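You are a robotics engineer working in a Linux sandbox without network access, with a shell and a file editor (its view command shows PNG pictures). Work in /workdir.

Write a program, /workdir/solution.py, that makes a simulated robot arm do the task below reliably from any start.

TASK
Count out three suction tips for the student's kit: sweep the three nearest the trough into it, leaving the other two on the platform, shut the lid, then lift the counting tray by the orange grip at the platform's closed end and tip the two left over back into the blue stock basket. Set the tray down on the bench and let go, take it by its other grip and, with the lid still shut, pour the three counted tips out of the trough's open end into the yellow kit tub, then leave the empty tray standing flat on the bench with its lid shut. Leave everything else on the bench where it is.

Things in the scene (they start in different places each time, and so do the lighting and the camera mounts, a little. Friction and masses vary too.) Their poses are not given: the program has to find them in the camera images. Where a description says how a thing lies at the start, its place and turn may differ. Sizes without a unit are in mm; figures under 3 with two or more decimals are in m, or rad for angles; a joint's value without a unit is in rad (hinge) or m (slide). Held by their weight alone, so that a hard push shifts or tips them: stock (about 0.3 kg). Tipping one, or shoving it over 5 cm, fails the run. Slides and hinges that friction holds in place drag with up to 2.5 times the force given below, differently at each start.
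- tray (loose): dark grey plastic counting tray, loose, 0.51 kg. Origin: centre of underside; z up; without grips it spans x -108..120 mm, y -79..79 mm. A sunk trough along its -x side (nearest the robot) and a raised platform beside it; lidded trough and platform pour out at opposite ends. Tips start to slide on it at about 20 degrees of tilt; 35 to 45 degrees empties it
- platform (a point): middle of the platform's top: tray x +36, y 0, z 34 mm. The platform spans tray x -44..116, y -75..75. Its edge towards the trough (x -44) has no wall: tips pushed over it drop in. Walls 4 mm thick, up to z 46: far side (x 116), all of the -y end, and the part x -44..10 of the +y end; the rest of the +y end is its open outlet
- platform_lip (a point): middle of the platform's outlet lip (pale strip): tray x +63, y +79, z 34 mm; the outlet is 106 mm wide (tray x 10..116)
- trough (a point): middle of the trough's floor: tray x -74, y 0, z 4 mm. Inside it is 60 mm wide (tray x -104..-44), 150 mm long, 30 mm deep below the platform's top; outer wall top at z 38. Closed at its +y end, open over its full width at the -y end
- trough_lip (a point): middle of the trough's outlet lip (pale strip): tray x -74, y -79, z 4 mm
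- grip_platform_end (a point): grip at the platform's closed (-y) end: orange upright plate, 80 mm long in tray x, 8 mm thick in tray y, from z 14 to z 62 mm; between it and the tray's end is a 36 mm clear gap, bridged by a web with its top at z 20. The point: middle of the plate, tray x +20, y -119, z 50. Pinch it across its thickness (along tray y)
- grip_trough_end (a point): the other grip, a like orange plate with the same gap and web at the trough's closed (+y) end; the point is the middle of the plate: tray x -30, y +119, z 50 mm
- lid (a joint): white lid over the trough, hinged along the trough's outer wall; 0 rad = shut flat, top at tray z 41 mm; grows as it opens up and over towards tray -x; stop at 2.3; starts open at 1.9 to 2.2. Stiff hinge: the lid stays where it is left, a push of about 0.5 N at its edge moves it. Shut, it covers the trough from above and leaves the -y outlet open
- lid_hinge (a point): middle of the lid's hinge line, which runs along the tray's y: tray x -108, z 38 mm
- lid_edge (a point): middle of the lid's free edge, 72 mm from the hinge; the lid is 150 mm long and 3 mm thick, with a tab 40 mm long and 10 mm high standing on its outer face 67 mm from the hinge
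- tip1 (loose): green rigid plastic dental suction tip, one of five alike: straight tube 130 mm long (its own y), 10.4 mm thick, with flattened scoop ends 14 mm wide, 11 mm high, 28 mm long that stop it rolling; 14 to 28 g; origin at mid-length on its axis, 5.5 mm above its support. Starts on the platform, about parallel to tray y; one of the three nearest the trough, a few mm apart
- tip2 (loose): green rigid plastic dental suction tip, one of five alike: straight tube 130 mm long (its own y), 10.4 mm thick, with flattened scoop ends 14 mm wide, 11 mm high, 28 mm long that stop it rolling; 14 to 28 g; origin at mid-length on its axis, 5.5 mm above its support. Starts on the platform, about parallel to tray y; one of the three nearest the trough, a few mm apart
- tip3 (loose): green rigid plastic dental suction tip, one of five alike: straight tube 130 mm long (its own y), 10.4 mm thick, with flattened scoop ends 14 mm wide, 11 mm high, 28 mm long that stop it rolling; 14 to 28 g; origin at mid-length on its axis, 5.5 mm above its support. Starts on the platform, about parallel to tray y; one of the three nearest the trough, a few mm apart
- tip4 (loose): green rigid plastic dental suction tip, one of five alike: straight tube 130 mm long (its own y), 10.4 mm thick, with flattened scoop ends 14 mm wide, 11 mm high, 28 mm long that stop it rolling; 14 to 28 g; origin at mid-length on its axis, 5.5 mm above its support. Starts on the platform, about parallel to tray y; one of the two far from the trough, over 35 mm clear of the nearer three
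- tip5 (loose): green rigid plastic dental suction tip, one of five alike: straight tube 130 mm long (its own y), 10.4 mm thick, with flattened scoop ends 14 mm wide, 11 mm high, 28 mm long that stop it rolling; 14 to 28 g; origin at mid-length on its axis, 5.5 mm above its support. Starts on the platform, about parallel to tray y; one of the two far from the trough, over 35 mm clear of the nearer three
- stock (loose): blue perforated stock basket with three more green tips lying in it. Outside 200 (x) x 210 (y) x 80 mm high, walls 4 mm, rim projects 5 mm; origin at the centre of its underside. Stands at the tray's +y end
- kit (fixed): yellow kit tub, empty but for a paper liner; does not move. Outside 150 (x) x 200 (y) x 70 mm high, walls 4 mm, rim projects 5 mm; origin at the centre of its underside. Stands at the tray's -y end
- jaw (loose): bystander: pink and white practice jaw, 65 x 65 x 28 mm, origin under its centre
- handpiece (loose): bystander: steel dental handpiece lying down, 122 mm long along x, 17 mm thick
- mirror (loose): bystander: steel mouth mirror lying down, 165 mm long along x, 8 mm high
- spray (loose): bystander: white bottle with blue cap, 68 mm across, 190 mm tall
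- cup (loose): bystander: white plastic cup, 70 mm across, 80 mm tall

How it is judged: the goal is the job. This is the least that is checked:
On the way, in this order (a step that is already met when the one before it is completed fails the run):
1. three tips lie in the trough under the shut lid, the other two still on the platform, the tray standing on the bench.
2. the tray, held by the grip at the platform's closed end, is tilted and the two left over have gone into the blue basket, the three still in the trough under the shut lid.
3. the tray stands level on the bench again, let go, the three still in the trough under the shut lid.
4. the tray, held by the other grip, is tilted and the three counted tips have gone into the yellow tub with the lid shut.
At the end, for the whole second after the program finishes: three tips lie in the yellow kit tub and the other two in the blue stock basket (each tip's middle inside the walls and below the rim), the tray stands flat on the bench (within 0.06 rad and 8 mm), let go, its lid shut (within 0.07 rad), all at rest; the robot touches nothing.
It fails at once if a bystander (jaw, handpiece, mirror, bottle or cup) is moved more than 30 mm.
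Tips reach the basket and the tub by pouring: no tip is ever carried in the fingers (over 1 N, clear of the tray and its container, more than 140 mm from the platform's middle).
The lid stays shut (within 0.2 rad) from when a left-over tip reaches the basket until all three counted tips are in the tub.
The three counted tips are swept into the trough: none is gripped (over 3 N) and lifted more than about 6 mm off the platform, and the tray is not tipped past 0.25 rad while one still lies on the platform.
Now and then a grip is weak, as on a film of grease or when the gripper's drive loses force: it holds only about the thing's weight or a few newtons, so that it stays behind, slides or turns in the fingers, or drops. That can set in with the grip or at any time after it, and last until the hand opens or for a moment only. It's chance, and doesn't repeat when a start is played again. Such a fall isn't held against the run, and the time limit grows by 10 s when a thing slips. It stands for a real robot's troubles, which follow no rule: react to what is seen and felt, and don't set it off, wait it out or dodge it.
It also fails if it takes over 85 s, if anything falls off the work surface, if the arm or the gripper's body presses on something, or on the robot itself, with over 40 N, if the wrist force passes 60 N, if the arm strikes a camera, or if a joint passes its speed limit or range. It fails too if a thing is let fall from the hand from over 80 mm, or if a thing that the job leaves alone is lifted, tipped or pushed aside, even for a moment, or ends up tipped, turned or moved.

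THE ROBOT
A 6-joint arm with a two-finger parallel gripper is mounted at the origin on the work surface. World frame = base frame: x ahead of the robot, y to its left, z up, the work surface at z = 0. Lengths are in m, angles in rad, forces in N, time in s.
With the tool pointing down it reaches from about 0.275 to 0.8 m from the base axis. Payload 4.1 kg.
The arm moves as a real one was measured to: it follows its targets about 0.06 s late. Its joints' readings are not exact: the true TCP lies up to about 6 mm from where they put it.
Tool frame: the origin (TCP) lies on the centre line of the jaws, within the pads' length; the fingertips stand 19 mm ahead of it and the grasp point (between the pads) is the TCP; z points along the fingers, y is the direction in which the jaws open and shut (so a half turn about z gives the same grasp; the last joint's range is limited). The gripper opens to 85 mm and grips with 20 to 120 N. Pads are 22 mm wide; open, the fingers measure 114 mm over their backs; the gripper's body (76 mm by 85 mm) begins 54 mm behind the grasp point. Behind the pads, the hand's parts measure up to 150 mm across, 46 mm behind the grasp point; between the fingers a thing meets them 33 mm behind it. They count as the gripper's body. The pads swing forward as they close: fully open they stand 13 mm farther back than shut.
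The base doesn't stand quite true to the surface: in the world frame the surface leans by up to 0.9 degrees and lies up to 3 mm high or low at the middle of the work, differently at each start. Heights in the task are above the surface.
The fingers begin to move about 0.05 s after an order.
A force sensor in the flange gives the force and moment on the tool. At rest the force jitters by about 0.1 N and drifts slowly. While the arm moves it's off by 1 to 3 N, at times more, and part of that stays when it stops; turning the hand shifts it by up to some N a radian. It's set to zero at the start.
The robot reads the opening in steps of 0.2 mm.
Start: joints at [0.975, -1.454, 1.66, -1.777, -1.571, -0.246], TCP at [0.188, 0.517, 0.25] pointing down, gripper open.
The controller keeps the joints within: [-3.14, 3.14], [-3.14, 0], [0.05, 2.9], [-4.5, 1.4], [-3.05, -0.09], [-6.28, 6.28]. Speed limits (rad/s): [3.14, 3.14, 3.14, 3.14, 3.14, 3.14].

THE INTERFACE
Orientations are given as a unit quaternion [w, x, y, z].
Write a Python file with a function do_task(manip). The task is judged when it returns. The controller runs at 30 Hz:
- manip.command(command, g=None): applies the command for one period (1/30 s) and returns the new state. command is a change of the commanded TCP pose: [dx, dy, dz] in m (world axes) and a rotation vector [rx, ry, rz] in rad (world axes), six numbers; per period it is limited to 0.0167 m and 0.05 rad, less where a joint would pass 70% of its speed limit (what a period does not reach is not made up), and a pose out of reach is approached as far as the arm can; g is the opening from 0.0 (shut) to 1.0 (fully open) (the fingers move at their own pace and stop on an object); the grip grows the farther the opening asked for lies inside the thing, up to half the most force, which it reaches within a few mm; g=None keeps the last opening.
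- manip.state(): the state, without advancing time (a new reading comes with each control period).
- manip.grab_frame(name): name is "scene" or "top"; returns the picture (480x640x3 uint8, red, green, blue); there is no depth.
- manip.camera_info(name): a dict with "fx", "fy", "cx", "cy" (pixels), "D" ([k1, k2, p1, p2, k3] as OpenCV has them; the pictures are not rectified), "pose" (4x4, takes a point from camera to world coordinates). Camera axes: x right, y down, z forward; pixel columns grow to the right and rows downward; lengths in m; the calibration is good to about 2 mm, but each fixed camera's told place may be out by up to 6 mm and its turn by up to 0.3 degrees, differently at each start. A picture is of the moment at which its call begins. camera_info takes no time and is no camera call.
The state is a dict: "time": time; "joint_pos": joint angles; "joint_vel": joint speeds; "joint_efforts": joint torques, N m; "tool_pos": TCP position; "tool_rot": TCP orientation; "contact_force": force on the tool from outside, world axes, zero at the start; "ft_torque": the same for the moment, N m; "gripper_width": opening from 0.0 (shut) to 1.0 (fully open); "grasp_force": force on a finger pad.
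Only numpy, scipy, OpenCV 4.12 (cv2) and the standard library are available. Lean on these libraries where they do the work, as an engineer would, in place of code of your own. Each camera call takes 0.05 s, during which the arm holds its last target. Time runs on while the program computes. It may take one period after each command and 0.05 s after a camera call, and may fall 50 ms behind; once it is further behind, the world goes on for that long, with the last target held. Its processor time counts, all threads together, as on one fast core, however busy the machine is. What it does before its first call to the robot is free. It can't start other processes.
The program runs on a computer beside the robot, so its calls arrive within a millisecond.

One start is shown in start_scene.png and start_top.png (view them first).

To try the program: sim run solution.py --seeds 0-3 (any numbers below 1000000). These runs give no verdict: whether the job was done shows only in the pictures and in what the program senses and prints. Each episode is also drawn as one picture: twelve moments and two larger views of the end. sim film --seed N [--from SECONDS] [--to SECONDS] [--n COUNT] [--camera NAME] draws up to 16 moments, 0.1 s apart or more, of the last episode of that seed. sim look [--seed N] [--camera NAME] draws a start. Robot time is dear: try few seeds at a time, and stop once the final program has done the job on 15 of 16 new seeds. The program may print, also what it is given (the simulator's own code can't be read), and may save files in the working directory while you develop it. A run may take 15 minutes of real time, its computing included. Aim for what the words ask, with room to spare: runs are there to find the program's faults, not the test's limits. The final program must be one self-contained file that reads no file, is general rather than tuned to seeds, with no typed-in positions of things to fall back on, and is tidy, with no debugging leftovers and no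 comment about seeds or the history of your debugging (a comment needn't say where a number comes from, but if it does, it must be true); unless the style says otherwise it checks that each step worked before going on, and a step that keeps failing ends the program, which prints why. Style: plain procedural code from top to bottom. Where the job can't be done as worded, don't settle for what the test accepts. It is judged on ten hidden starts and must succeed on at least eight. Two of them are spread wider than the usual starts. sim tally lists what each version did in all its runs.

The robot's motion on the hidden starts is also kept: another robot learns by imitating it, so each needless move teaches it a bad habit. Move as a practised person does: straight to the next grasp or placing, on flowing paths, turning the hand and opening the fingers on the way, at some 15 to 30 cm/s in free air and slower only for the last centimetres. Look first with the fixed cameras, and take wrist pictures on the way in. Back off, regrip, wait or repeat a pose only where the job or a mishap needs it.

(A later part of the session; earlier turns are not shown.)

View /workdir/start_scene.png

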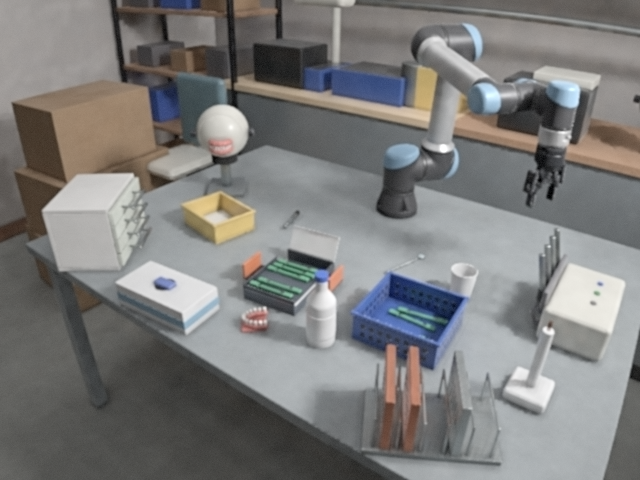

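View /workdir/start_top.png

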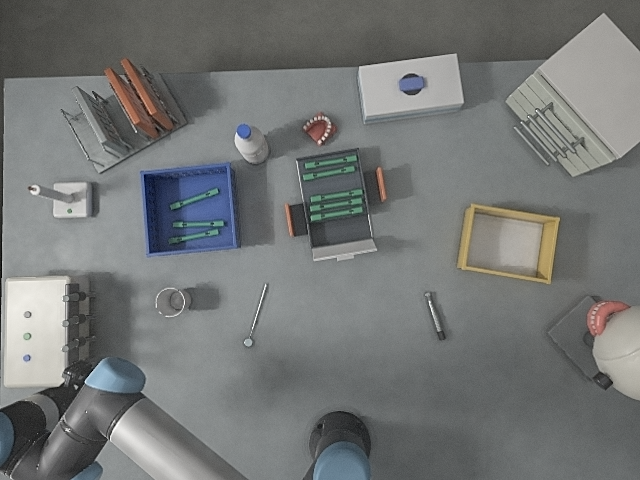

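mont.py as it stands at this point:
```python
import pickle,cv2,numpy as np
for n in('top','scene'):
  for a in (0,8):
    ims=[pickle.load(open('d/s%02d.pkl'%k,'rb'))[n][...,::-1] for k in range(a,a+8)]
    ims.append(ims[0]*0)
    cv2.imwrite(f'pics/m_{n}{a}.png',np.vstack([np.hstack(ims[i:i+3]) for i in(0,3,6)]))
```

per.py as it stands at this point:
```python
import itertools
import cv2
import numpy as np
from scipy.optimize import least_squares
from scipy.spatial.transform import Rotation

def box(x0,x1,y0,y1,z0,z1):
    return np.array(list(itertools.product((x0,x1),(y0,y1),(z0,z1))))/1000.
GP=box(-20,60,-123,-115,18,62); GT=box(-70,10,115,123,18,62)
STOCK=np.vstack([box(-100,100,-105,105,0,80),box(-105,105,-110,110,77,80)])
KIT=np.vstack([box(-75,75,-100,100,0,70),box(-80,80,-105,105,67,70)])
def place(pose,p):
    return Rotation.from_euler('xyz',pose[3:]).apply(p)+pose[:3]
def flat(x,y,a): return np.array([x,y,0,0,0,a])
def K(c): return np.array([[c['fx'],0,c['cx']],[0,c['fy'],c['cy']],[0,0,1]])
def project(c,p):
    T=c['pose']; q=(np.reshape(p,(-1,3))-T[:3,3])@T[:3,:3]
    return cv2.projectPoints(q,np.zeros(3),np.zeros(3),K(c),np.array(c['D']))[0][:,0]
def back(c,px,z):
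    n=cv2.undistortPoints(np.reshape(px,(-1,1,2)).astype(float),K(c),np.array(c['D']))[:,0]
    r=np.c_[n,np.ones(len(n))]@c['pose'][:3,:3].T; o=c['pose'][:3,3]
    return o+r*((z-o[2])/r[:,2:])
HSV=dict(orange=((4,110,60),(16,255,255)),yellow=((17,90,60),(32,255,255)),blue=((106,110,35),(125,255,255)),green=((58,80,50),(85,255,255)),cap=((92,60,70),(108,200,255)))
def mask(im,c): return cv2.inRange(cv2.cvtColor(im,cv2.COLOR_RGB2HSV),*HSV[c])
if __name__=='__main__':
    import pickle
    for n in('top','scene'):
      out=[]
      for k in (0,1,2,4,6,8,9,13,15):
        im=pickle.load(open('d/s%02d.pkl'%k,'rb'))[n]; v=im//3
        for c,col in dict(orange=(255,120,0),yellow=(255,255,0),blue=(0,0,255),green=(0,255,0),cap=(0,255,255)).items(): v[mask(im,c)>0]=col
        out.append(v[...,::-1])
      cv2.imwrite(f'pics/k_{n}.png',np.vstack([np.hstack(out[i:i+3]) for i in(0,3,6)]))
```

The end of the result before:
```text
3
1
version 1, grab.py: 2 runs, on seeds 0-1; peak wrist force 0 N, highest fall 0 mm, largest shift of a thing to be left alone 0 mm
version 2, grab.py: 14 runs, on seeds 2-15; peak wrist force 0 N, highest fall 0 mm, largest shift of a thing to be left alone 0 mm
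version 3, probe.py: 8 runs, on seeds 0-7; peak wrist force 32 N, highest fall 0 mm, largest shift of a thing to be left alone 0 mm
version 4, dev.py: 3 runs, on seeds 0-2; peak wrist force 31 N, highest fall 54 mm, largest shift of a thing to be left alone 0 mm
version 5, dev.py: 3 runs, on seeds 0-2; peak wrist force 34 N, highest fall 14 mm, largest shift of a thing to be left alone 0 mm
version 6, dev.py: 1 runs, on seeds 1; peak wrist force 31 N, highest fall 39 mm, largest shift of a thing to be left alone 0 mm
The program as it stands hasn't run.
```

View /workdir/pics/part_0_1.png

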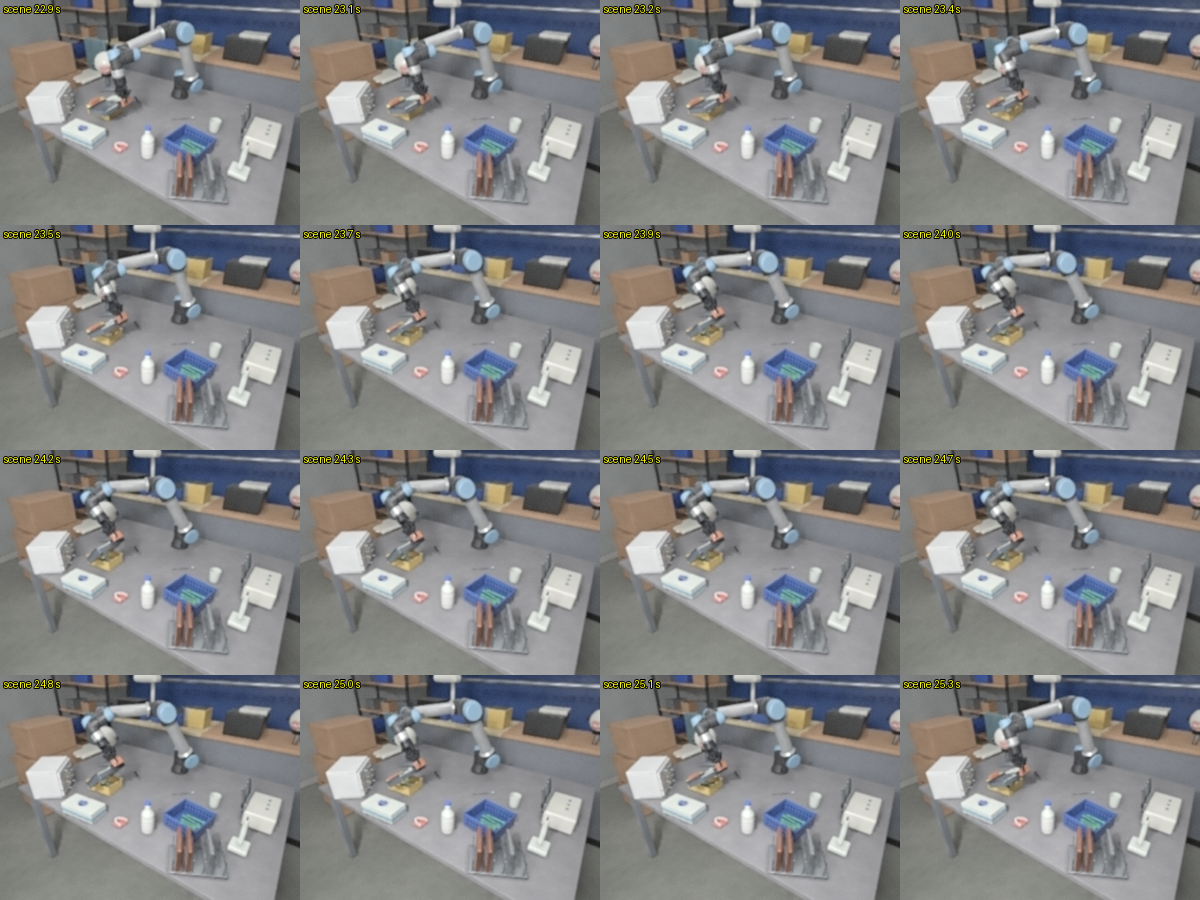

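```bash
cd /workdir; cat > solution.py <<'E'
"""Count three suction tips into the kit tub with the counting tray; return the other two to stock.

Poses are [x, y, z, roll, pitch, yaw] in the bench frame: the world as the top camera sees it,
with the bench at z = 0. A hand pose with zero angles points straight down, jaws along y.
"""
import itertools

import cv2
import numpy as np
from scipy.optimize import least_squares
from scipy.signal import find_peaks
from scipy.spatial.transform import Rotation

DT = 1 / 30
TRIES = 4
UP = np.array([0, 0, 1.0, 0, 0, 0])

# Hand
STROKE = 0.085
WIDE, NARROW, SHUT = 0.68, 0.29, 0.0    # openings: sweep and lid, round a grip, pinch
FINGERTIP = 0.0144                      # fingertips ahead of the TCP at the WIDE opening
HALF_PAD = 0.011
CAP_HEIGHT = 0.275                      # the wrist's blue cap above the TCP
FIRM = 35                               # pad force of a sound pinch

# Tray, in its own frame
PLATFORM_Z, PLATFORM_EDGE = 0.034, -0.044
HINGE_X, HINGE_Z, LID_WIDTH, LID_TOP = -0.108, 0.038, 0.072, 0.041
PLATES = np.array([[0.02, -0.119, 0.048], [-0.03, 0.119, 0.048]])
FOOTPRINT = [(-0.108, 0.12, -0.079, 0.079), (-0.02, 0.06, -0.165, 0), (-0.07, 0.01, 0, 0.165)]
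TIP_AREA = 0.13 * 0.012

# The two pours. pinch: near the tray's centre of mass in x; spout: where the tips leave;
# side: the end of the tray's y that goes down; height: of the spout over the bench.
LEFT_OVERS = dict(name="left-over tips", pinch=[0.005, -0.119, 0.048], spout=[0.075, 0.079, 0.034],
                  side=1, height=0.136)
COUNTED = dict(name="counted tips", pinch=[-0.012, 0.119, 0.048], spout=[-0.074, -0.079, 0.004],
               side=-1, height=0.108)
CARRY_HEIGHT, FULL_TILT, SPOUT_SETBACK = 0.11, 0.78, 0.045

# Containers: half length, half width, height
STOCK_SIZE, KIT_SIZE = (0.1, 0.105, 0.08), (0.075, 0.1, 0.07)
RIM = 0.005

# Angles in the Cb-Cr plane, in degrees
HUES = dict(pink=(100, 116), orange=(116, 136), yellow=(141, 170), green=(235, 290),
            sky=(300, 326), blue=(326, 355))


class StepFailed(Exception):
    """A step did not work and cannot be put right."""


# ---------------------------------------------------------------- geometry

def rotation(pose):
    return Rotation.from_euler("xyz", pose[3:])


def place(pose, points):
    return rotation(pose).apply(points) + pose[:3]


def local(pose, points):
    return rotation(pose).inv().apply(points - pose[:3])


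def at(pose, *point):
    """The pose moved to a point given in its own frame."""
    return np.r_[place(pose, point), pose[3:]]


def flat(x, y, yaw):
    return np.array([x, y, 0, 0, 0, yaw])


def grid(xs, ys, zs):
    return np.stack(np.meshgrid(xs, ys, zs, indexing="ij"), -1).reshape(-1, 3)


def clearance(tray, points):
    """Least distance, seen from above, from the points to the tray and a hand on either grip."""
    xy = local(flat(*tray[[0, 1, 5]]), points)[:, :2]
    least = np.inf
    for x0, x1, y0, y1 in FOOTPRINT:
        out = np.maximum([x0, y0] - xy, xy - [x1, y1])
        signed = np.linalg.norm(np.maximum(out, 0), axis=1) + np.minimum(out.max(1), 0)
        least = min(least, signed.min(initial=np.inf))
    return least


# ---------------------------------------------------------------- seeing

def look(manip, camera="top"):
    """A picture, balanced on the grey surroundings, with the camera's calibration."""
    image = manip.grab_frame(camera).astype(np.float32)
    image *= 120 / np.median(image[::8, ::8].reshape(-1, 3), axis=0)
    luma, cr, cb = cv2.split(cv2.cvtColor(image, cv2.COLOR_RGB2YCrCb))
    chroma, hue = cv2.cartToPolar(cb - 0.5, cr - 0.5, angleInDegrees=True)
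    info = manip.camera_info(camera)
    matrix = np.array([[info["fx"], 0, info["cx"]], [0, info["fy"], info["cy"]], [0, 0, 1]])
    return dict(luma=luma, hue=hue, chroma=chroma, K=matrix, D=np.array(info["D"], float),
                pose=np.array(info["pose"]))


def project(view, points):
    seen = (np.reshape(points, (-1, 3)) - view["pose"][:3, 3]) @ view["pose"][:3, :3]
    return cv2.projectPoints(seen, np.zeros(3), np.zeros(3), view["K"], view["D"])[0][:, 0]


def unproject(view, pixels, z):
    """Where the pixels' rays pass height z."""
    xy = cv2.undistortPoints(np.reshape(pixels, (-1, 1, 2)).astype(float), view["K"], view["D"])[:, 0]
    rays = np.c_[xy, np.ones(len(xy))] @ view["pose"][:3, :3].T
    eye = view["pose"][:3, 3]
    return eye + rays * (np.reshape(z, (-1, 1)) - eye[2]) / rays[:, 2:]


def colour(view, name):
    low, high = HUES[name]
    return view["chroma"] * ((view["hue"] > low) & (view["hue"] < high))


def sample(view, image, points):
    return map_coordinates(image, project(view, points).T[::-1], order=1)


def blobs(view, name, least, most=np.inf):
    """Outlines of the patches of one colour, largest first."""
    mask = (colour(view, name) > 11).astype(np.uint8)
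    outlines = cv2.findContours(mask, cv2.RETR_EXTERNAL, cv2.CHAIN_APPROX_NONE)[0]
    outlines = [o[:, 0] for o in outlines if least < cv2.contourArea(o) < most]
    return sorted(outlines, key=cv2.contourArea, reverse=True)


def middle(outline):
    moments = cv2.moments(outline)
    return np.array([moments["m10"], moments["m01"]]) / moments["m00"]


def find_container(view, name, size):
    """Fit an open box's silhouette to the largest patch of its colour."""
    outlines = blobs(view, name, 1000)
    if not outlines:
        raise StepFailed(f"the {name} container is not in sight")
    hx, hy, height = size
    rim = grid([-hx - RIM, hx + RIM], [-hy - RIM, hy + RIM], [height])
    corners = np.vstack([rim, grid([-hx, hx], [-hy, hy], [0])])
    drawn = np.zeros(view["luma"].shape, np.uint8)
    edge = np.argwhere(cv2.polylines(drawn, [cv2.convexHull(outlines[0])], True, 1))[::3, ::-1].astype(float)
    (x, y), _, angle = cv2.minAreaRect(unproject(view, edge, height)[:, :2].astype(np.float32))
    guess = np.array([x, y, np.radians((angle + 45) % 90 - 45)])

    def misfit(scaled):
        hull = cv2.convexHull(project(view, place(flat(*(guess + scaled - 1)), corners)).astype(np.float32))
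        return [cv2.pointPolygonTest(hull, tuple(pixel), True) for pixel in edge]

    fit = least_squares(misfit, np.ones(3), diff_step=3e-4, loss="soft_l1", max_nfev=10)
    pose = flat(*(guess + fit.x - 1))
    ring = place(pose, rim[[0, 1, 3, 2]])
    return dict(pose=pose, size=size, rim=np.linspace(ring, np.roll(ring, 1, 0), 25).reshape(-1, 3))


def find_bottles(view):
    """Points round the body of everything that shows a blue cap."""
    circle = Rotation.from_euler("z", np.linspace(0, 2 * np.pi, 24)).apply([0.034, 0, 0])
    caps = [unproject(view, middle(o), 0.185) + circle for o in blobs(view, "blue", 80, 400)]
    return np.reshape(caps, (-1, 3))


def find_jaw(view):
    return np.vstack([np.empty((0, 3))] + [unproject(view, o, 0.01) for o in blobs(view, "pink", 150)])


def plate_pairs(view):
    """Pixel pairs that could be the platform-end and the trough-end grip."""
    plates = []
    for outline in blobs(view, "orange", 40):
        sides = cv2.minAreaRect(unproject(view, outline, PLATES[0, 2])[:, :2].astype(np.float32))[1]
        if 0.055 < max(sides) < 0.115:
            plates.append(middle(outline))
    plates.sort(key=lambda pixel: unproject(view, pixel, 0)[0, 1])
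    return itertools.combinations(plates, 2)


def tray_between(first, second, turn=0.0):
    """The tray's pose with its grips at these points, turned about the line through them."""
    span, model = second - first, PLATES[1] - PLATES[0]
    aligned = Rotation.align_vectors([span, [0, 0, 1]], [model, [0, 0, 1]], [np.inf, 1])[0]
    turned = Rotation.from_rotvec(turn * span / np.linalg.norm(span)) * aligned
    return np.r_[(first + second) / 2 - turned.apply(PLATES.mean(0)), turned.as_euler("xyz")]


def plate_points(tray):
    face = grid(np.linspace(-0.036, 0.036, 5), [0], [-0.02, -0.005, 0.01])
    return place(tray, (PLATES[:, None] + face).reshape(-1, 3))


def plate_match(view, orange, tray):
    """How orange the picture is at each of the tray's two grips."""
    return sample(view, orange, plate_points(tray)).reshape(2, -1).mean(1)


def find_standing_tray(view):
    orange = colour(view, "orange")
    found = []
    for pair in plate_pairs(view):
        first, second = unproject(view, pair, PLATES[0, 2])
        if abs(np.linalg.norm(second - first) - np.linalg.norm(PLATES[1] - PLATES[0])) < 0.008:
            tray = tray_between(first, second)
            found.append((plate_match(view, orange, tray).min(), tray))
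    if not found:
        raise StepFailed("the tray is not in sight")
    return max(found, key=lambda f: f[0])[1]


def find_fallen_tray(top, side):
    """The tray's full pose: the top view gives a ray to each grip, the side view picks the heights."""
    views = [(view, colour(view, "orange")) for view in (top, side)]
    heights = np.arange(0.024, 0.24, 0.006)

    def score(tray):
        return sum(np.sqrt(plate_match(view, orange, tray)).sum() for view, orange in views)

    found = []
    for pair in plate_pairs(top):
        firsts, seconds = (unproject(top, pixel, heights) for pixel in pair)
        spans = np.linalg.norm(firsts[:, None] - seconds, axis=2)
        ends = np.argwhere(np.abs(spans - np.linalg.norm(PLATES[1] - PLATES[0])) < 0.004)
        found += [(firsts[i], seconds[j]) for i, j in ends]
    if not found:
        raise StepFailed("the tray is not in sight after it slipped")
    first, second = max(found, key=lambda ends: score(tray_between(*ends)))
    tray = max((tray_between(first, second, turn) for turn in np.arange(-0.7, 0.71, 0.05)), key=score)
    return find_standing_tray(top) if tray[2] < 0.018 and abs(tray[3]) < 0.12 else tray


def register(side, tray):
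    """The shift of the side camera that makes it agree with the top camera on the tray's place."""
    orange = colour(side, "orange")
    steps = np.arange(-0.02, 0.0201, 0.002)
    shifts = grid(steps, steps, [0]) @ side["pose"][:3, :3].T
    match = sample(side, orange, plate_points(tray) - shifts[:, None]).reshape(len(shifts), -1).mean(1)
    return shifts[match > 0.97 * match.max()].mean(0)


def tips_on_platform(view, tray):
    """Tray x of each tip that crosses the middle of the platform."""
    xs = np.arange(PLATFORM_EDGE, 0.122, 0.0005)
    points = place(tray, grid(xs, np.linspace(-0.03, 0.03, 15), [PLATFORM_Z + 0.006]))
    profile = sample(view, colour(view, "green"), points).reshape(len(xs), -1).mean(1)
    return xs[find_peaks(profile, height=6, prominence=1.5, distance=18)[0]]


def green_amount(view, pose, x0, x1, y0, y1, z):
    """The green within a level rectangle of the pose's frame, in tips' worth."""
    step = 0.003
    points = place(pose, grid(np.arange(x0, x1, step), np.arange(y0, y1, step), [z]))
    return (sample(view, colour(view, "green"), points) > 8).sum() * step ** 2 / TIP_AREA


def has_poured(view, tray, pour, container):
    if pour is LEFT_OVERS:
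        return green_amount(view, tray, -0.03, 0.116, -0.075, 0.075, PLATFORM_Z) < 0.2
    hx, hy, height = container["size"]
    return green_amount(view, container["pose"], -hx, hx, -hy, hy, height) > 1.6


def far_grip_in_place(view, tray, pour):
    """Whether the grip that the hand does not hide is where this tray pose puts it."""
    plate = place(tray, PLATES[1 if pour is LEFT_OVERS else 0])
    return any(np.linalg.norm(unproject(view, middle(o), plate[2]) - plate) < 0.007
               for o in blobs(view, "orange", 40))


# ---------------------------------------------------------------- moving

def connect(manip):
    """The arm's record: its commanded pose, and the bench frame's offset from the arm's own."""
    state = manip.state()
    turn = Rotation.from_quat(np.roll(state["tool_rot"], -1)) * Rotation.from_euler("x", np.pi)
    return dict(manip=manip, aim=np.r_[state["tool_pos"], turn.as_euler("xyz")], offset=np.zeros(3))


def hand_position(arm):
    return arm["manip"].state()["tool_pos"] + arm["offset"]


def correct(arm, error):
    """Book that the hand is really this far from where it was thought to be."""
    arm["offset"] += error
    arm["aim"][:3] += error


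def move(arm, legs, stop=None, blend=9):
    """Run through legs of (pose, speed[, opening]), rounded off over `blend` periods.

    Returns True if stop(state) cut the move short.
    """
    poses, openings = [arm["aim"]], [None] * (blend // 2)
    for pose, speed, *opening in legs:
        change = pose - poses[-1]
        length = max(np.linalg.norm(change[:3]), 0.25 * np.linalg.norm(change[3:]))
        count = max(1, round(length / speed / DT))
        poses += list(np.linspace(poses[-1], pose, count + 1)[1:])
        openings += (opening or [None]) * count
    window = np.hanning(blend + 2)[1:-1]
    padded = np.pad(poses, ((blend // 2, blend // 2), (0, 0)), "edge")
    path = convolve1d(padded, window / window.sum(), axis=0, mode="nearest")[1:]
    for pose, opening in itertools.zip_longest(path, openings):
        turn = (rotation(pose) * rotation(arm["aim"]).inv()).as_rotvec()
        state = arm["manip"].command(np.r_[pose[:3] - arm["aim"][:3], turn], opening)
        arm["aim"] = pose
        if stop and stop(state):
            return True
    return False


def hold(arm, seconds, opening=None, stop=None):
    """Stand still; returns True as soon as stop(state) holds."""
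    for _ in range(round(seconds / DT)):
        state = arm["manip"].command(np.zeros(6), opening)
        if stop and stop(state):
            return True
    return False


def pressing(arm, force):
    """A test for being pushed up by this much more than now."""
    rest = arm["manip"].state()["contact_force"][2]
    return lambda state: state["contact_force"][2] - rest > force


def width(state):
    return state["gripper_width"] * STROKE


def fingertips_at(tray, x, z):
    return at(tray, x, 0, z + FINGERTIP)


# ---------------------------------------------------------------- sweeping and the lid

def align_with_camera(arm):
    """Take out the disagreement between arm and top camera by sighting the wrist's cap."""
    cap = hand_position(arm) + [0, 0, CAP_HEIGHT]
    view = look(arm["manip"])
    errors = [unproject(view, middle(o), cap[2])[0] - cap for o in blobs(view, "sky", 700)]
    errors = [e for e in errors if np.linalg.norm(e) < 0.025]
    if not errors:
        raise StepFailed("the wrist is not where the top camera should see it")
    correct(arm, errors[0])


def sweep(arm, tray, gap):
    """From above the gap, feel for the platform, sweep, and go on over the lid to stand behind it."""
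    down = [(fingertips_at(tray, gap, PLATFORM_Z + 0.013), 0.1), (fingertips_at(tray, gap, PLATFORM_Z - 0.014), 0.02)]
    if not move(arm, down, pressing(arm, 4), blend=5):
        raise StepFailed("the fingers did not find the platform")
    correct(arm, [0, 0, PLATFORM_Z + FINGERTIP - hand_position(arm)[2]])
    skim, over, behind = PLATFORM_Z + 0.003, 0.13, HINGE_X - LID_WIDTH
    move(arm, [(fingertips_at(tray, gap - 0.001, skim), 0.06),
               (fingertips_at(tray, PLATFORM_EDGE - 0.003, skim), 0.1),
               (fingertips_at(tray, -0.055, 0.07), 0.2),
               (fingertips_at(tray, -0.085, over), 0.25),
               (fingertips_at(tray, behind, over), 0.25),
               (fingertips_at(tray, behind, 0.086), 0.2)], blend=7)


def shut_lid(arm, tray):
    """From behind the lid, follow it round its hinge, fingers astride the tab, and feel it seat."""
    legs, overlap, thickness = [], 0.012, 0.003
    for angle in np.linspace(2.2, 0.12, 14):
        radius = LID_WIDTH if angle > np.pi / 2 else LID_WIDTH - overlap
        x = HINGE_X + radius * np.cos(angle) - thickness * np.sin(angle)
        z = HINGE_Z + radius * np.sin(angle) + thickness * np.cos(angle) - (radius - LID_WIDTH + overlap)
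        legs.append((fingertips_at(tray, x - HALF_PAD, z), 0.13))
    seat = fingertips_at(tray, x - HALF_PAD, LID_TOP - 0.004)
    move(arm, legs + [(seat, 0.02)], pressing(arm, 7), blend=7)
    for _ in range(2):
        if abs(hand_position(arm)[2] - FINGERTIP - LID_TOP) < 0.0035:
            return
        move(arm, [(arm["aim"] + 0.008 * UP, 0.05)])
        move(arm, [(seat, 0.02)], pressing(arm, 12))
    raise StepFailed("the lid does not shut")


# ---------------------------------------------------------------- pouring

def choose_spot(tray, obstacles):
    """Where to stand the tray: where it stood, eased away from anything that crowds it."""
    def cost(shift):
        spot = at(tray, *shift)
        return np.linalg.norm(shift) + 5 * sum(max(0, 0.012 - clearance(spot, o)) for o in obstacles)

    return at(tray, *min(grid([0, -0.008, -0.016], np.arange(0, -0.041, -0.008), [0]), key=cost))


def route(start, end, bottles):
    """Tray poses from start to end, bowed towards the robot if a bottle is in the way."""
    wanted = min(0.025, clearance(start, bottles), clearance(end, bottles)) - 0.002
    for bow in np.arange(0, 0.1, 0.03):
        via = (start + end) / 2 - [bow, 0, 0, 0, 0, 0]
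        passed = np.vstack([np.linspace(start, via, 6), np.linspace(via, end, 6)])
        if min(clearance(pose, bottles) for pose in passed) >= wanted:
            break
    return [via, end]


def pouring_pose(pour, container, tilt, raised=0.0):
    """The tray's pose with its spout over the near half of the container."""
    pose = np.array([0, 0, 0, -pour["side"] * tilt, 0, 0.6 * container["pose"][5]])
    spout = place(container["pose"], [0, -pour["side"] * SPOUT_SETBACK, pour["height"] + raised])
    pose[:3] = spout - place(pose, pour["spout"])
    return pose


def take_grip(arm, tray, pour):
    """Come down over the grip and pinch it. Returns whether the pinch is sound."""
    goal = at(tray, *pour["pinch"])
    if np.linalg.norm(goal[:3] - arm["aim"][:3]) > 0.012:
        above = goal + np.r_[rotation(tray).apply([0, 0, 0.055]), 0, 0, 0]
        clear = arm["aim"].copy()
        clear[2] = max(clear[2], above[2])
        bumped = pressing(arm, 12)
        move(arm, [(clear, 0.22), (above, 0.28, NARROW), ((above + goal) / 2, 0.2), (goal, 0.1)],
             lambda state: np.linalg.norm(goal - arm["aim"]) < 0.045 and bumped(state))
        if np.linalg.norm(goal - arm["aim"]) > 0.01:
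            return False
    return hold(arm, 0.6, SHUT, lambda state: state["grasp_force"] > 50 and 0.005 < width(state) < 0.01)


def carry(arm, tray, pour, container, spot, bottles):
    """Lift the pinched tray, pour it into the container if one is given, and stand it on the spot.

    Returns False as soon as the grip is felt to weaken or the tray meets something.
    """
    pinch = local(tray, arm["aim"][:3])
    pinched, bumped = width(arm["manip"].state()), pressing(arm, 12)

    def amiss(state):
        return state["grasp_force"] < FIRM or abs(width(state) - pinched) > 0.0015 or bumped(state)

    def follow(legs):
        return not move(arm, [(at(pose, *pinch), speed) for pose, speed in legs], amiss, blend=13)

    lowest = place(tray, grid([-0.108, 0.12], [-0.1, 0.1], [0]))[:, 2].min()
    legs = [(tray + 0.012 * UP, 0.08), (tray + (CARRY_HEIGHT - lowest) * UP, 0.2)]
    leave = legs[-1][0]
    if container:
        level = pouring_pose(pour, container, 0)
        level[2] = CARRY_HEIGHT
        legs += [(pose, 0.24) for pose in route(leave, level, bottles)]
        legs += [(pouring_pose(pour, container, tilt), 0.13) for tilt in np.linspace(0.13, FULL_TILT, 6)]
        if not follow(legs) or hold(arm, 0.3, stop=amiss):
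            return False
        # Rising as the tray rights itself frees a tip that has come to lean on the spout.
        legs = [(pouring_pose(pour, container, 0.7, 0.025), 0.15), (pouring_pose(pour, container, 0.45, 0.025), 0.22)]
        leave = pouring_pose(pour, container, 0.25, 0.02)
        legs.append((leave, 0.22))
    legs += [(pose, 0.26) for pose in route(leave, spot + CARRY_HEIGHT * UP, bottles)]
    legs += [(spot + 0.016 * UP, 0.2), (spot, 0.05)]
    return follow(legs) or np.linalg.norm(arm["aim"] - at(spot, *pinch)) < 0.004


def put_down_slipped(arm, home):
    """Get a slipped tray on to support: at home if the grip will carry it there, else straight down."""
    def lost(state):
        return width(state) < 0.003

    def weak(state):
        return lost(state) or state["grasp_force"] < FIRM

    hold(arm, 0.1)
    if not weak(arm["manip"].state()) and np.linalg.norm((home - arm["aim"])[:2]) > 0.04:
        move(arm, [(arm["aim"] + 0.04 * UP, 0.15), (home + (CARRY_HEIGHT + 0.04) * UP, 0.2)], weak)
    if not lost(arm["manip"].state()):
        below, bumped = arm["aim"].copy(), pressing(arm, 12)
        below[2] = home[2]
        move(arm, [(below, 0.08)], lambda state: lost(state) or bumped(state), blend=5)


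def step_back(arm):
    """Rise and draw aside so that both cameras see the tray."""
    risen = arm["aim"] + np.r_[rotation(arm["aim"]).apply([0, 0, 0.06]), 0, 0, 0]
    bearing = np.arctan2(risen[1], risen[0])
    bearing += -0.7 if bearing > 0.35 else 0.6
    aside = np.array([0.34 * np.cos(bearing), 0.34 * np.sin(bearing), max(risen[2], 0.24), 0, 0, 0])
    high = risen.copy()
    high[2] = aside[2]
    move(arm, [(risen, 0.15), (high, 0.25), (aside, 0.28)])


def empty_tray(arm, tray, pour, container, spot, bottles, first_sight):
    """One pour, from taking the grip to letting go of the standing tray. Returns the tray's pose."""
    manip = arm["manip"]
    poured = False
    for _ in range(TRIES):
        if take_grip(arm, tray, pour):
            if carry(arm, tray, pour, None if poured else container, spot, bottles):
                tray = spot
            else:
                print(f"the tray slipped while serving the {pour['name']}")
                put_down_slipped(arm, at(spot, *pour["pinch"]))
        hold(arm, 0.4, NARROW, lambda state: width(state) > 0.02)
        view = look(manip)
        at_grip = np.linalg.norm(arm["aim"] - at(tray, *pour["pinch"])) < 0.012
        if not (at_grip and far_grip_in_place(view, tray, pour)):
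            step_back(arm)
            view, side = look(manip), look(manip, "scene")
            side["pose"][:3, 3] += register(*first_sight)
            tray = find_fallen_tray(view, side)
        poured = has_poured(view, tray, pour, container)
        if poured and np.abs(tray[2:5]).max() < 0.001:
            return tray
    raise StepFailed(f"could not pour the {pour['name']} and stand the tray up again")


# ---------------------------------------------------------------- the job

def count_out_tips(manip):
    # Survey the bench.
    top, side = look(manip), look(manip, "scene")
    tray = find_standing_tray(top)
    first_sight = side, tray
    stock = find_container(top, "blue", STOCK_SIZE)
    kit = find_container(top, "yellow", KIT_SIZE)
    bottles = find_bottles(top)
    spot = choose_spot(tray, [stock["rim"], kit["rim"], bottles, find_jaw(top)])
    tips = tips_on_platform(top, tray)
    if len(tips) != 5:
        raise StepFailed(f"{len(tips)} tips seen on the platform, not five")
    gap = (tips[2] + tips[3]) / 2

    # Sweep three tips into the trough and shut the lid.
    arm = connect(manip)
    hover = [(fingertips_at(tray, gap, 0.13), 0.28, WIDE), (fingertips_at(tray, gap, 0.07), 0.22)]
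    move(arm, hover, blend=11)
    align_with_camera(arm)
    for attempt in range(TRIES):
        if attempt:
            move(arm, [(arm["aim"] + 0.045 * UP, 0.2)] + hover)
        sweep(arm, tray, gap)
        top = look(manip)
        if green_amount(top, tray, PLATFORM_EDGE + 0.006, gap, -0.075, 0.075, PLATFORM_Z + 0.006) < 0.15:
            break
    else:
        raise StepFailed("a counted tip stays on the platform")
    if len(tips_on_platform(top, tray)) != 2:
        raise StepFailed("the sweep did not leave two tips on the platform")
    shut_lid(arm, tray)

    # Pour the left-overs into the stock basket, then the counted tips into the kit tub.
    tray = empty_tray(arm, tray, LEFT_OVERS, stock, spot, bottles, first_sight)
    tray = empty_tray(arm, tray, COUNTED, kit, spot, bottles, first_sight)
    move(arm, [(arm["aim"] + 0.07 * UP, 0.2)])


def do_task(manip):
    try:
        count_out_tips(manip)
    except StepFailed as reason:
        print("stopped:", reason)
    else:
        print("done")
E
sed -i 's/^from scipy.optimize/from scipy.ndimage import convolve1d, map_coordinates\nfrom scipy.optimize/' solution.py
cat > harness.py <<'E'

import pickle as _pk, os as _os
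_task=do_task
_ga=green_amount
def green_amount(*a):
    r=_ga(*a); print('green %.2f'%r,end='; '); return r
_et=empty_tray; _S={}
def empty_tray(arm,tray,pour,*a):
    r=_et(arm,tray,pour,*a); _S.update(arm=arm,tray=r); return r
_ff=find_fallen_tray
def find_fallen_tray(*a):
    r=_ff(*a); print('fallen',r); return r
INJECT=None
def do_task(m):
    np.set_printoptions(precision=4,suppress=True,linewidth=200)
    class W:
        log=[]; frames=[]; n=0; t0=0; shut=False
        def command(s,c,g=None):
            if g is not None:
                if g==0 and not s.shut: s.n+=1; s.t0=m.state()['time']
                s.shut=g==0
            if INJECT and s.shut and s.n==INJECT[0]:
                t=m.state()['time']-s.t0
                g=INJECT[3] if INJECT[1]<t<INJECT[1]+INJECT[2] else 0
            r=m.command(c,g); s.log.append(dict(r,g=g)); return r
        def state(s): return m.state()
        def camera_info(s,n): return m.camera_info(n)
        def grab_frame(s,n): st=m.state(); im=m.grab_frame(n); s.frames.append((n,im,m.camera_info(n),st)); return im
    w=W()
    try:
        _task(w); print('t %.1f'%m.state()['time'])
        w.grab_frame('top'); w.grab_frame('scene')
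        if LIDTEST and _S:
            arm,t=_S['arm'],_S['tray']
            move(arm,[(fingertips_at(t,-.055,.08),.25,WIDE),(fingertips_at(t,-.055,.062),.15)])
            f0=m.state()['contact_force'][2]; L=[]
            def st(s): L.append((hand_position(arm)[2]-FINGERTIP,s['contact_force'][2]-f0)); return L[-1][1]>4
            w.grab_frame('scene')
            move(arm,[(fingertips_at(t,-.055,.036),.02)],st); print('lid',' '.join('%.1f:%.1f'%(a*1000,b) for a,b in L[-19::2]))
            move(arm,[(fingertips_at(t,-.055,.062),.15)]); hold(arm,.1); w.grab_frame('scene')
    finally:
        key='%05d'%(abs(m.camera_info('top')['pose'][:3,3].sum())*1e7%1e5)
        _pk.dump((w.log,w.frames),open('r/'+key+'.pkl','wb')); print('log',key)
LIDTEST=True
E
cat > t3.py <<'E'
from solution import *
import pickle,time
np.set_printoptions(precision=3,suppress=True,linewidth=200)
class M:
    def __init__(s,o): s.o=o
    def grab_frame(s,n): return s.o[n]
    def camera_info(s,n): return s.o[n+'_i']
for k in range(16):
    m=M(pickle.load(open('d/s%02d.pkl'%k,'rb'))); t0=time.time(); v=look(m); sd=look(m,'scene')
    t=find_standing_tray(v); b=find_container(v,'blue',STOCK_SIZE); y=find_container(v,'yellow',KIT_SIZE); bo=find_bottles(v); j=find_jaw(v)
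    sp=choose_spot(t,[b['rim'],y['rim'],bo,j]); n=len(tips_on_platform(v,t)); t1=time.time()
    lv=pouring_pose(LEFT_OVERS,b,0); r=route(t,lv,bo); t2=time.time()
    sh=register(sd,t); sd['pose'][:3,3]+=sh; f=find_fallen_tray(v,sd)
    print(k,t,n,local(t,sp[:3]),np.array([clearance(t,o) for o in(b['rim'],y['rim'],bo,j)]),len(bo)//24,'bow %.2f'%((t+lv)/2-r[0])[0],sh,np.abs(f-t).max().round(3),'%.2f %.3f %.2f'%(t1-t0,t2-t1,time.time()-t2))
E
python3 t3.py
```

```text
0 [ 0.622  0.074  0.     0.     0.    -0.37 ] 5 [0. 0. 0.] [0.141 0.057 0.105 0.071] 2 bow 0.00 [ 0.009 -0.003 -0.009] 0.0 0.05 0.001 0.11
1 [0.605 0.04  0.    0.    0.    0.335] 5 [0. 0. 0.] [0.083 0.069 0.068 0.042] 2 bow 0.00 [-0.01   0.009  0.006] 0.0 0.04 0.001 0.11
2 [ 0.59  -0.118  0.     0.     0.    -0.322] 5 [0. 0. 0.] [ 0.126 -0.017  0.098  0.165] 2 bow 0.00 [ 0.003 -0.01   0.006] 0.0 0.03 0.001 0.14
3 [0.562 0.063 0.    0.    0.    0.064] 5 [0. 0. 0.] [0.029 0.165 0.093 0.129] 2 bow 0.00 [-0.002 -0.003  0.005] 0.0 0.03 0.001 0.15
4 [ 0.587 -0.026  0.     0.     0.    -0.173] 5 [0. 0. 0.] [0.186 0.081 0.11  0.031] 2 bow 0.00 [-0.002  0.005 -0.002] 0.0 0.03 0.001 0.11
5 [ 0.557  0.075  0.     0.     0.    -0.32 ] 5 [0. 0. 0.] [0.07  0.172 0.115 0.074] 2 bow 0.00 [ 0.001  0.002 -0.003] 0.0 0.04 0.001 0.20
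6 [ 0.61   0.015  0.     0.     0.    -0.088] 5 [-0.    -0.024  0.   ] [-0.009  0.156  0.1    0.051] 2 bow 0.00 [-0.002  0.003 -0.001] 0.0 0.03 0.001 0.10
7 [ 0.625 -0.034  0.     0.     0.    -0.209] 5 [0. 0. 0.] [0.23  0.138 0.075 0.055] 2 bow 0.00 [ 0.005 -0.006 -0.001] 0.0 0.03 0.001 0.17
8 [ 0.561 -0.042  0.     0.     0.     0.215] 5 [0. 0. 0.] [0.103 0.175 0.128 0.071] 2 bow 0.00 [-0.002 -0.001  0.003] 0.0 0.03 0.001 0.22
9 [ 0.579 -0.131  0.     0.     0.     0.205] 5 [0. 0. 0.] [0.208 0.088 0.089 0.104] 2 bow 0.00 [ 0.003 -0.006  0.002] 0.0 0.03 0.001 0.08
10 [ 0.61  -0.08   0.     0.     0.    -0.278] 5 [0. 0. 0.] [0.131 0.023 0.086 0.082] 2 bow 0.00 [ 0.001 -0.005  0.004] 0.0 0.03 0.001 0.12
11 [ 0.6   -0.073  0.     0.     0.    -0.361] 5 [0. 0. 0.] [0.231 0.126 0.091 0.043] 2 bow 0.00 [-0.005  0.004  0.002] 0.0 0.05 0.001 0.11
12 [ 0.558  0.05   0.     0.     0.    -0.243] 5 [0. 0. 0.] [0.047 0.069 0.103 0.072] 2 bow 0.00 [-0.002 -0.     0.002] 0.0 0.03 0.001 0.12
13 [ 0.582  0.161  0.     0.     0.    -0.173] 5 [ 0.    -0.016  0.   ] [-0.003  0.251  0.046  0.069] 2 bow 0.00 [ 0.002 -0.001 -0.001] 0.0 0.04 0.001 0.11
14 [ 0.611 -0.023  0.     0.     0.     0.274] 5 [0. 0. 0.] [0.12  0.188 0.081 0.038] 2 bow 0.00 [-0.005  0.002  0.005] 0.0 0.04 0.001 0.10
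15 [ 0.566 -0.013  0.     0.     0.    -0.348] 5 [0. 0. 0.] [0.141 0.163 0.124 0.088] 2 bow 0.00 [-0.001 -0.005  0.006] 0.0 0.03 0.001 0.11
```

```bash
cd /workdir; cat solution.py harness.py > dev.py; sim run dev.py --seeds 2-9 | grep -v drawn; sim tally | tail -2
```

```text
seed 2: ran (30.63 s)
  peaks (forces smoothed over 0.04 s; joint_speed as a share of its limit): {'wrist_N': 18.77, 'joint_speed': 0.37}
  printed:
    green 0.00; green 0.00; green 3.03; done
    t 26.5
    lid 53.0:0.9 51.6:0.6 50.3:0.8 48.9:0.9 47.6:0.6 46.3:0.6 45.0:0.7 43.6:0.8 42.3:0.7 41.0:5.4
    log 15058
seed 3: ran (31.27 s)
  peaks (forces smoothed over 0.04 s; joint_speed as a share of its limit): {'wrist_N': 23.32, 'joint_speed': 0.38}
  printed:
    green 0.00; green 0.00; green 2.65; done
    t 27.0
    lid 51.6:1.5 50.3:1.1 48.9:0.5 47.6:1.1 46.3:1.0 44.9:1.0 43.6:0.8 42.3:1.2 41.0:1.5 39.6:4.3
    log 74710
seed 4: ran (31.3 s)
  peaks (forces smoothed over 0.04 s; joint_speed as a share of its limit): {'wrist_N': 24.14, 'joint_speed': 0.39}
  printed:
    green 0.00; green 0.00; green 2.24; done
    t 27.2
    lid 53.6:0.6 52.3:1.0 51.0:0.9 49.6:1.2 48.3:0.8 47.0:1.1 45.6:0.4 44.3:0.8 42.9:1.1 41.7:8.3
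    log 60502
seed 5: ran (31.33 s)
  peaks (forces smoothed over 0.04 s; joint_speed as a share of its limit): {'wrist_N': 24.19, 'joint_speed': 0.35}
  printed:
    green 0.00; green 0.00; green 2.62; done
    t 27.2
    lid 52.9:0.4 51.6:0.4 50.3:0.5 49.0:0.0 47.6:0.6 46.3:0.9 45.0:0.7 43.6:0.7 42.3:0.5 41.0:12.9
    log 13966
seed 6: ran (30.57 s)
  peaks (forces smoothed over 0.04 s; joint_speed as a share of its limit): {'wrist_N': 25.33, 'joint_speed': 0.37}
  printed:
    green 0.00; green 0.00; green 1.85; done
    t 26.5
    lid 53.6:0.9 52.3:0.9 51.0:0.7 49.6:0.7 48.3:0.7 46.9:0.5 45.6:0.4 44.3:0.7 43.0:0.3 41.7:13.0
    log 57727
seed 7: ran (33.45 s)
  peaks (forces smoothed over 0.04 s; joint_speed as a share of its limit): {'wrist_N': 17.47, 'joint_speed': 0.35}
  printed:
    green 0.00; the tray slipped while serving the left-over tips
    green 3.40; green 0.00; green 2.87; done
    t 29.2
    lid 52.3:0.1 51.0:0.3 49.6:-0.0 48.3:0.6 47.0:0.6 45.6:0.7 44.3:0.7 43.0:0.6 41.6:0.5 40.3:4.5
    log 26179
seed 8: ran (31.4 s)
  peaks (forces smoothed over 0.04 s; joint_speed as a share of its limit): {'wrist_N': 26.04, 'joint_speed': 0.38}
  printed:
    green 0.00; green 0.00; green 2.23; done
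    t 27.3
    lid 53.0:0.8 51.6:0.7 50.3:0.6 48.9:0.8 47.6:0.6 46.3:0.7 44.9:0.1 43.6:0.4 42.3:0.5 41.1:21.1
    log 05621
seed 9: ran (31.43 s)
  peaks (forces smoothed over 0.04 s; joint_speed as a share of its limit): {'wrist_N': 25.57, 'joint_speed': 0.39}
  printed:
    green 0.00; green 0.00; green 2.58; done
    t 27.3
    lid 53.6:0.1 52.3:0.6 50.9:0.6 49.6:0.8 48.2:0.9 46.9:0.3 45.6:1.0 44.3:0.8 43.0:0.7 41.6:11.0
    log 05316
8 run
version 7, dev.py: 8 runs, on seeds 2-9; peak wrist force 26 N, highest fall 55 mm, largest shift of a thing to be left alone 0 mm
The program as it stands hasn't run.
```

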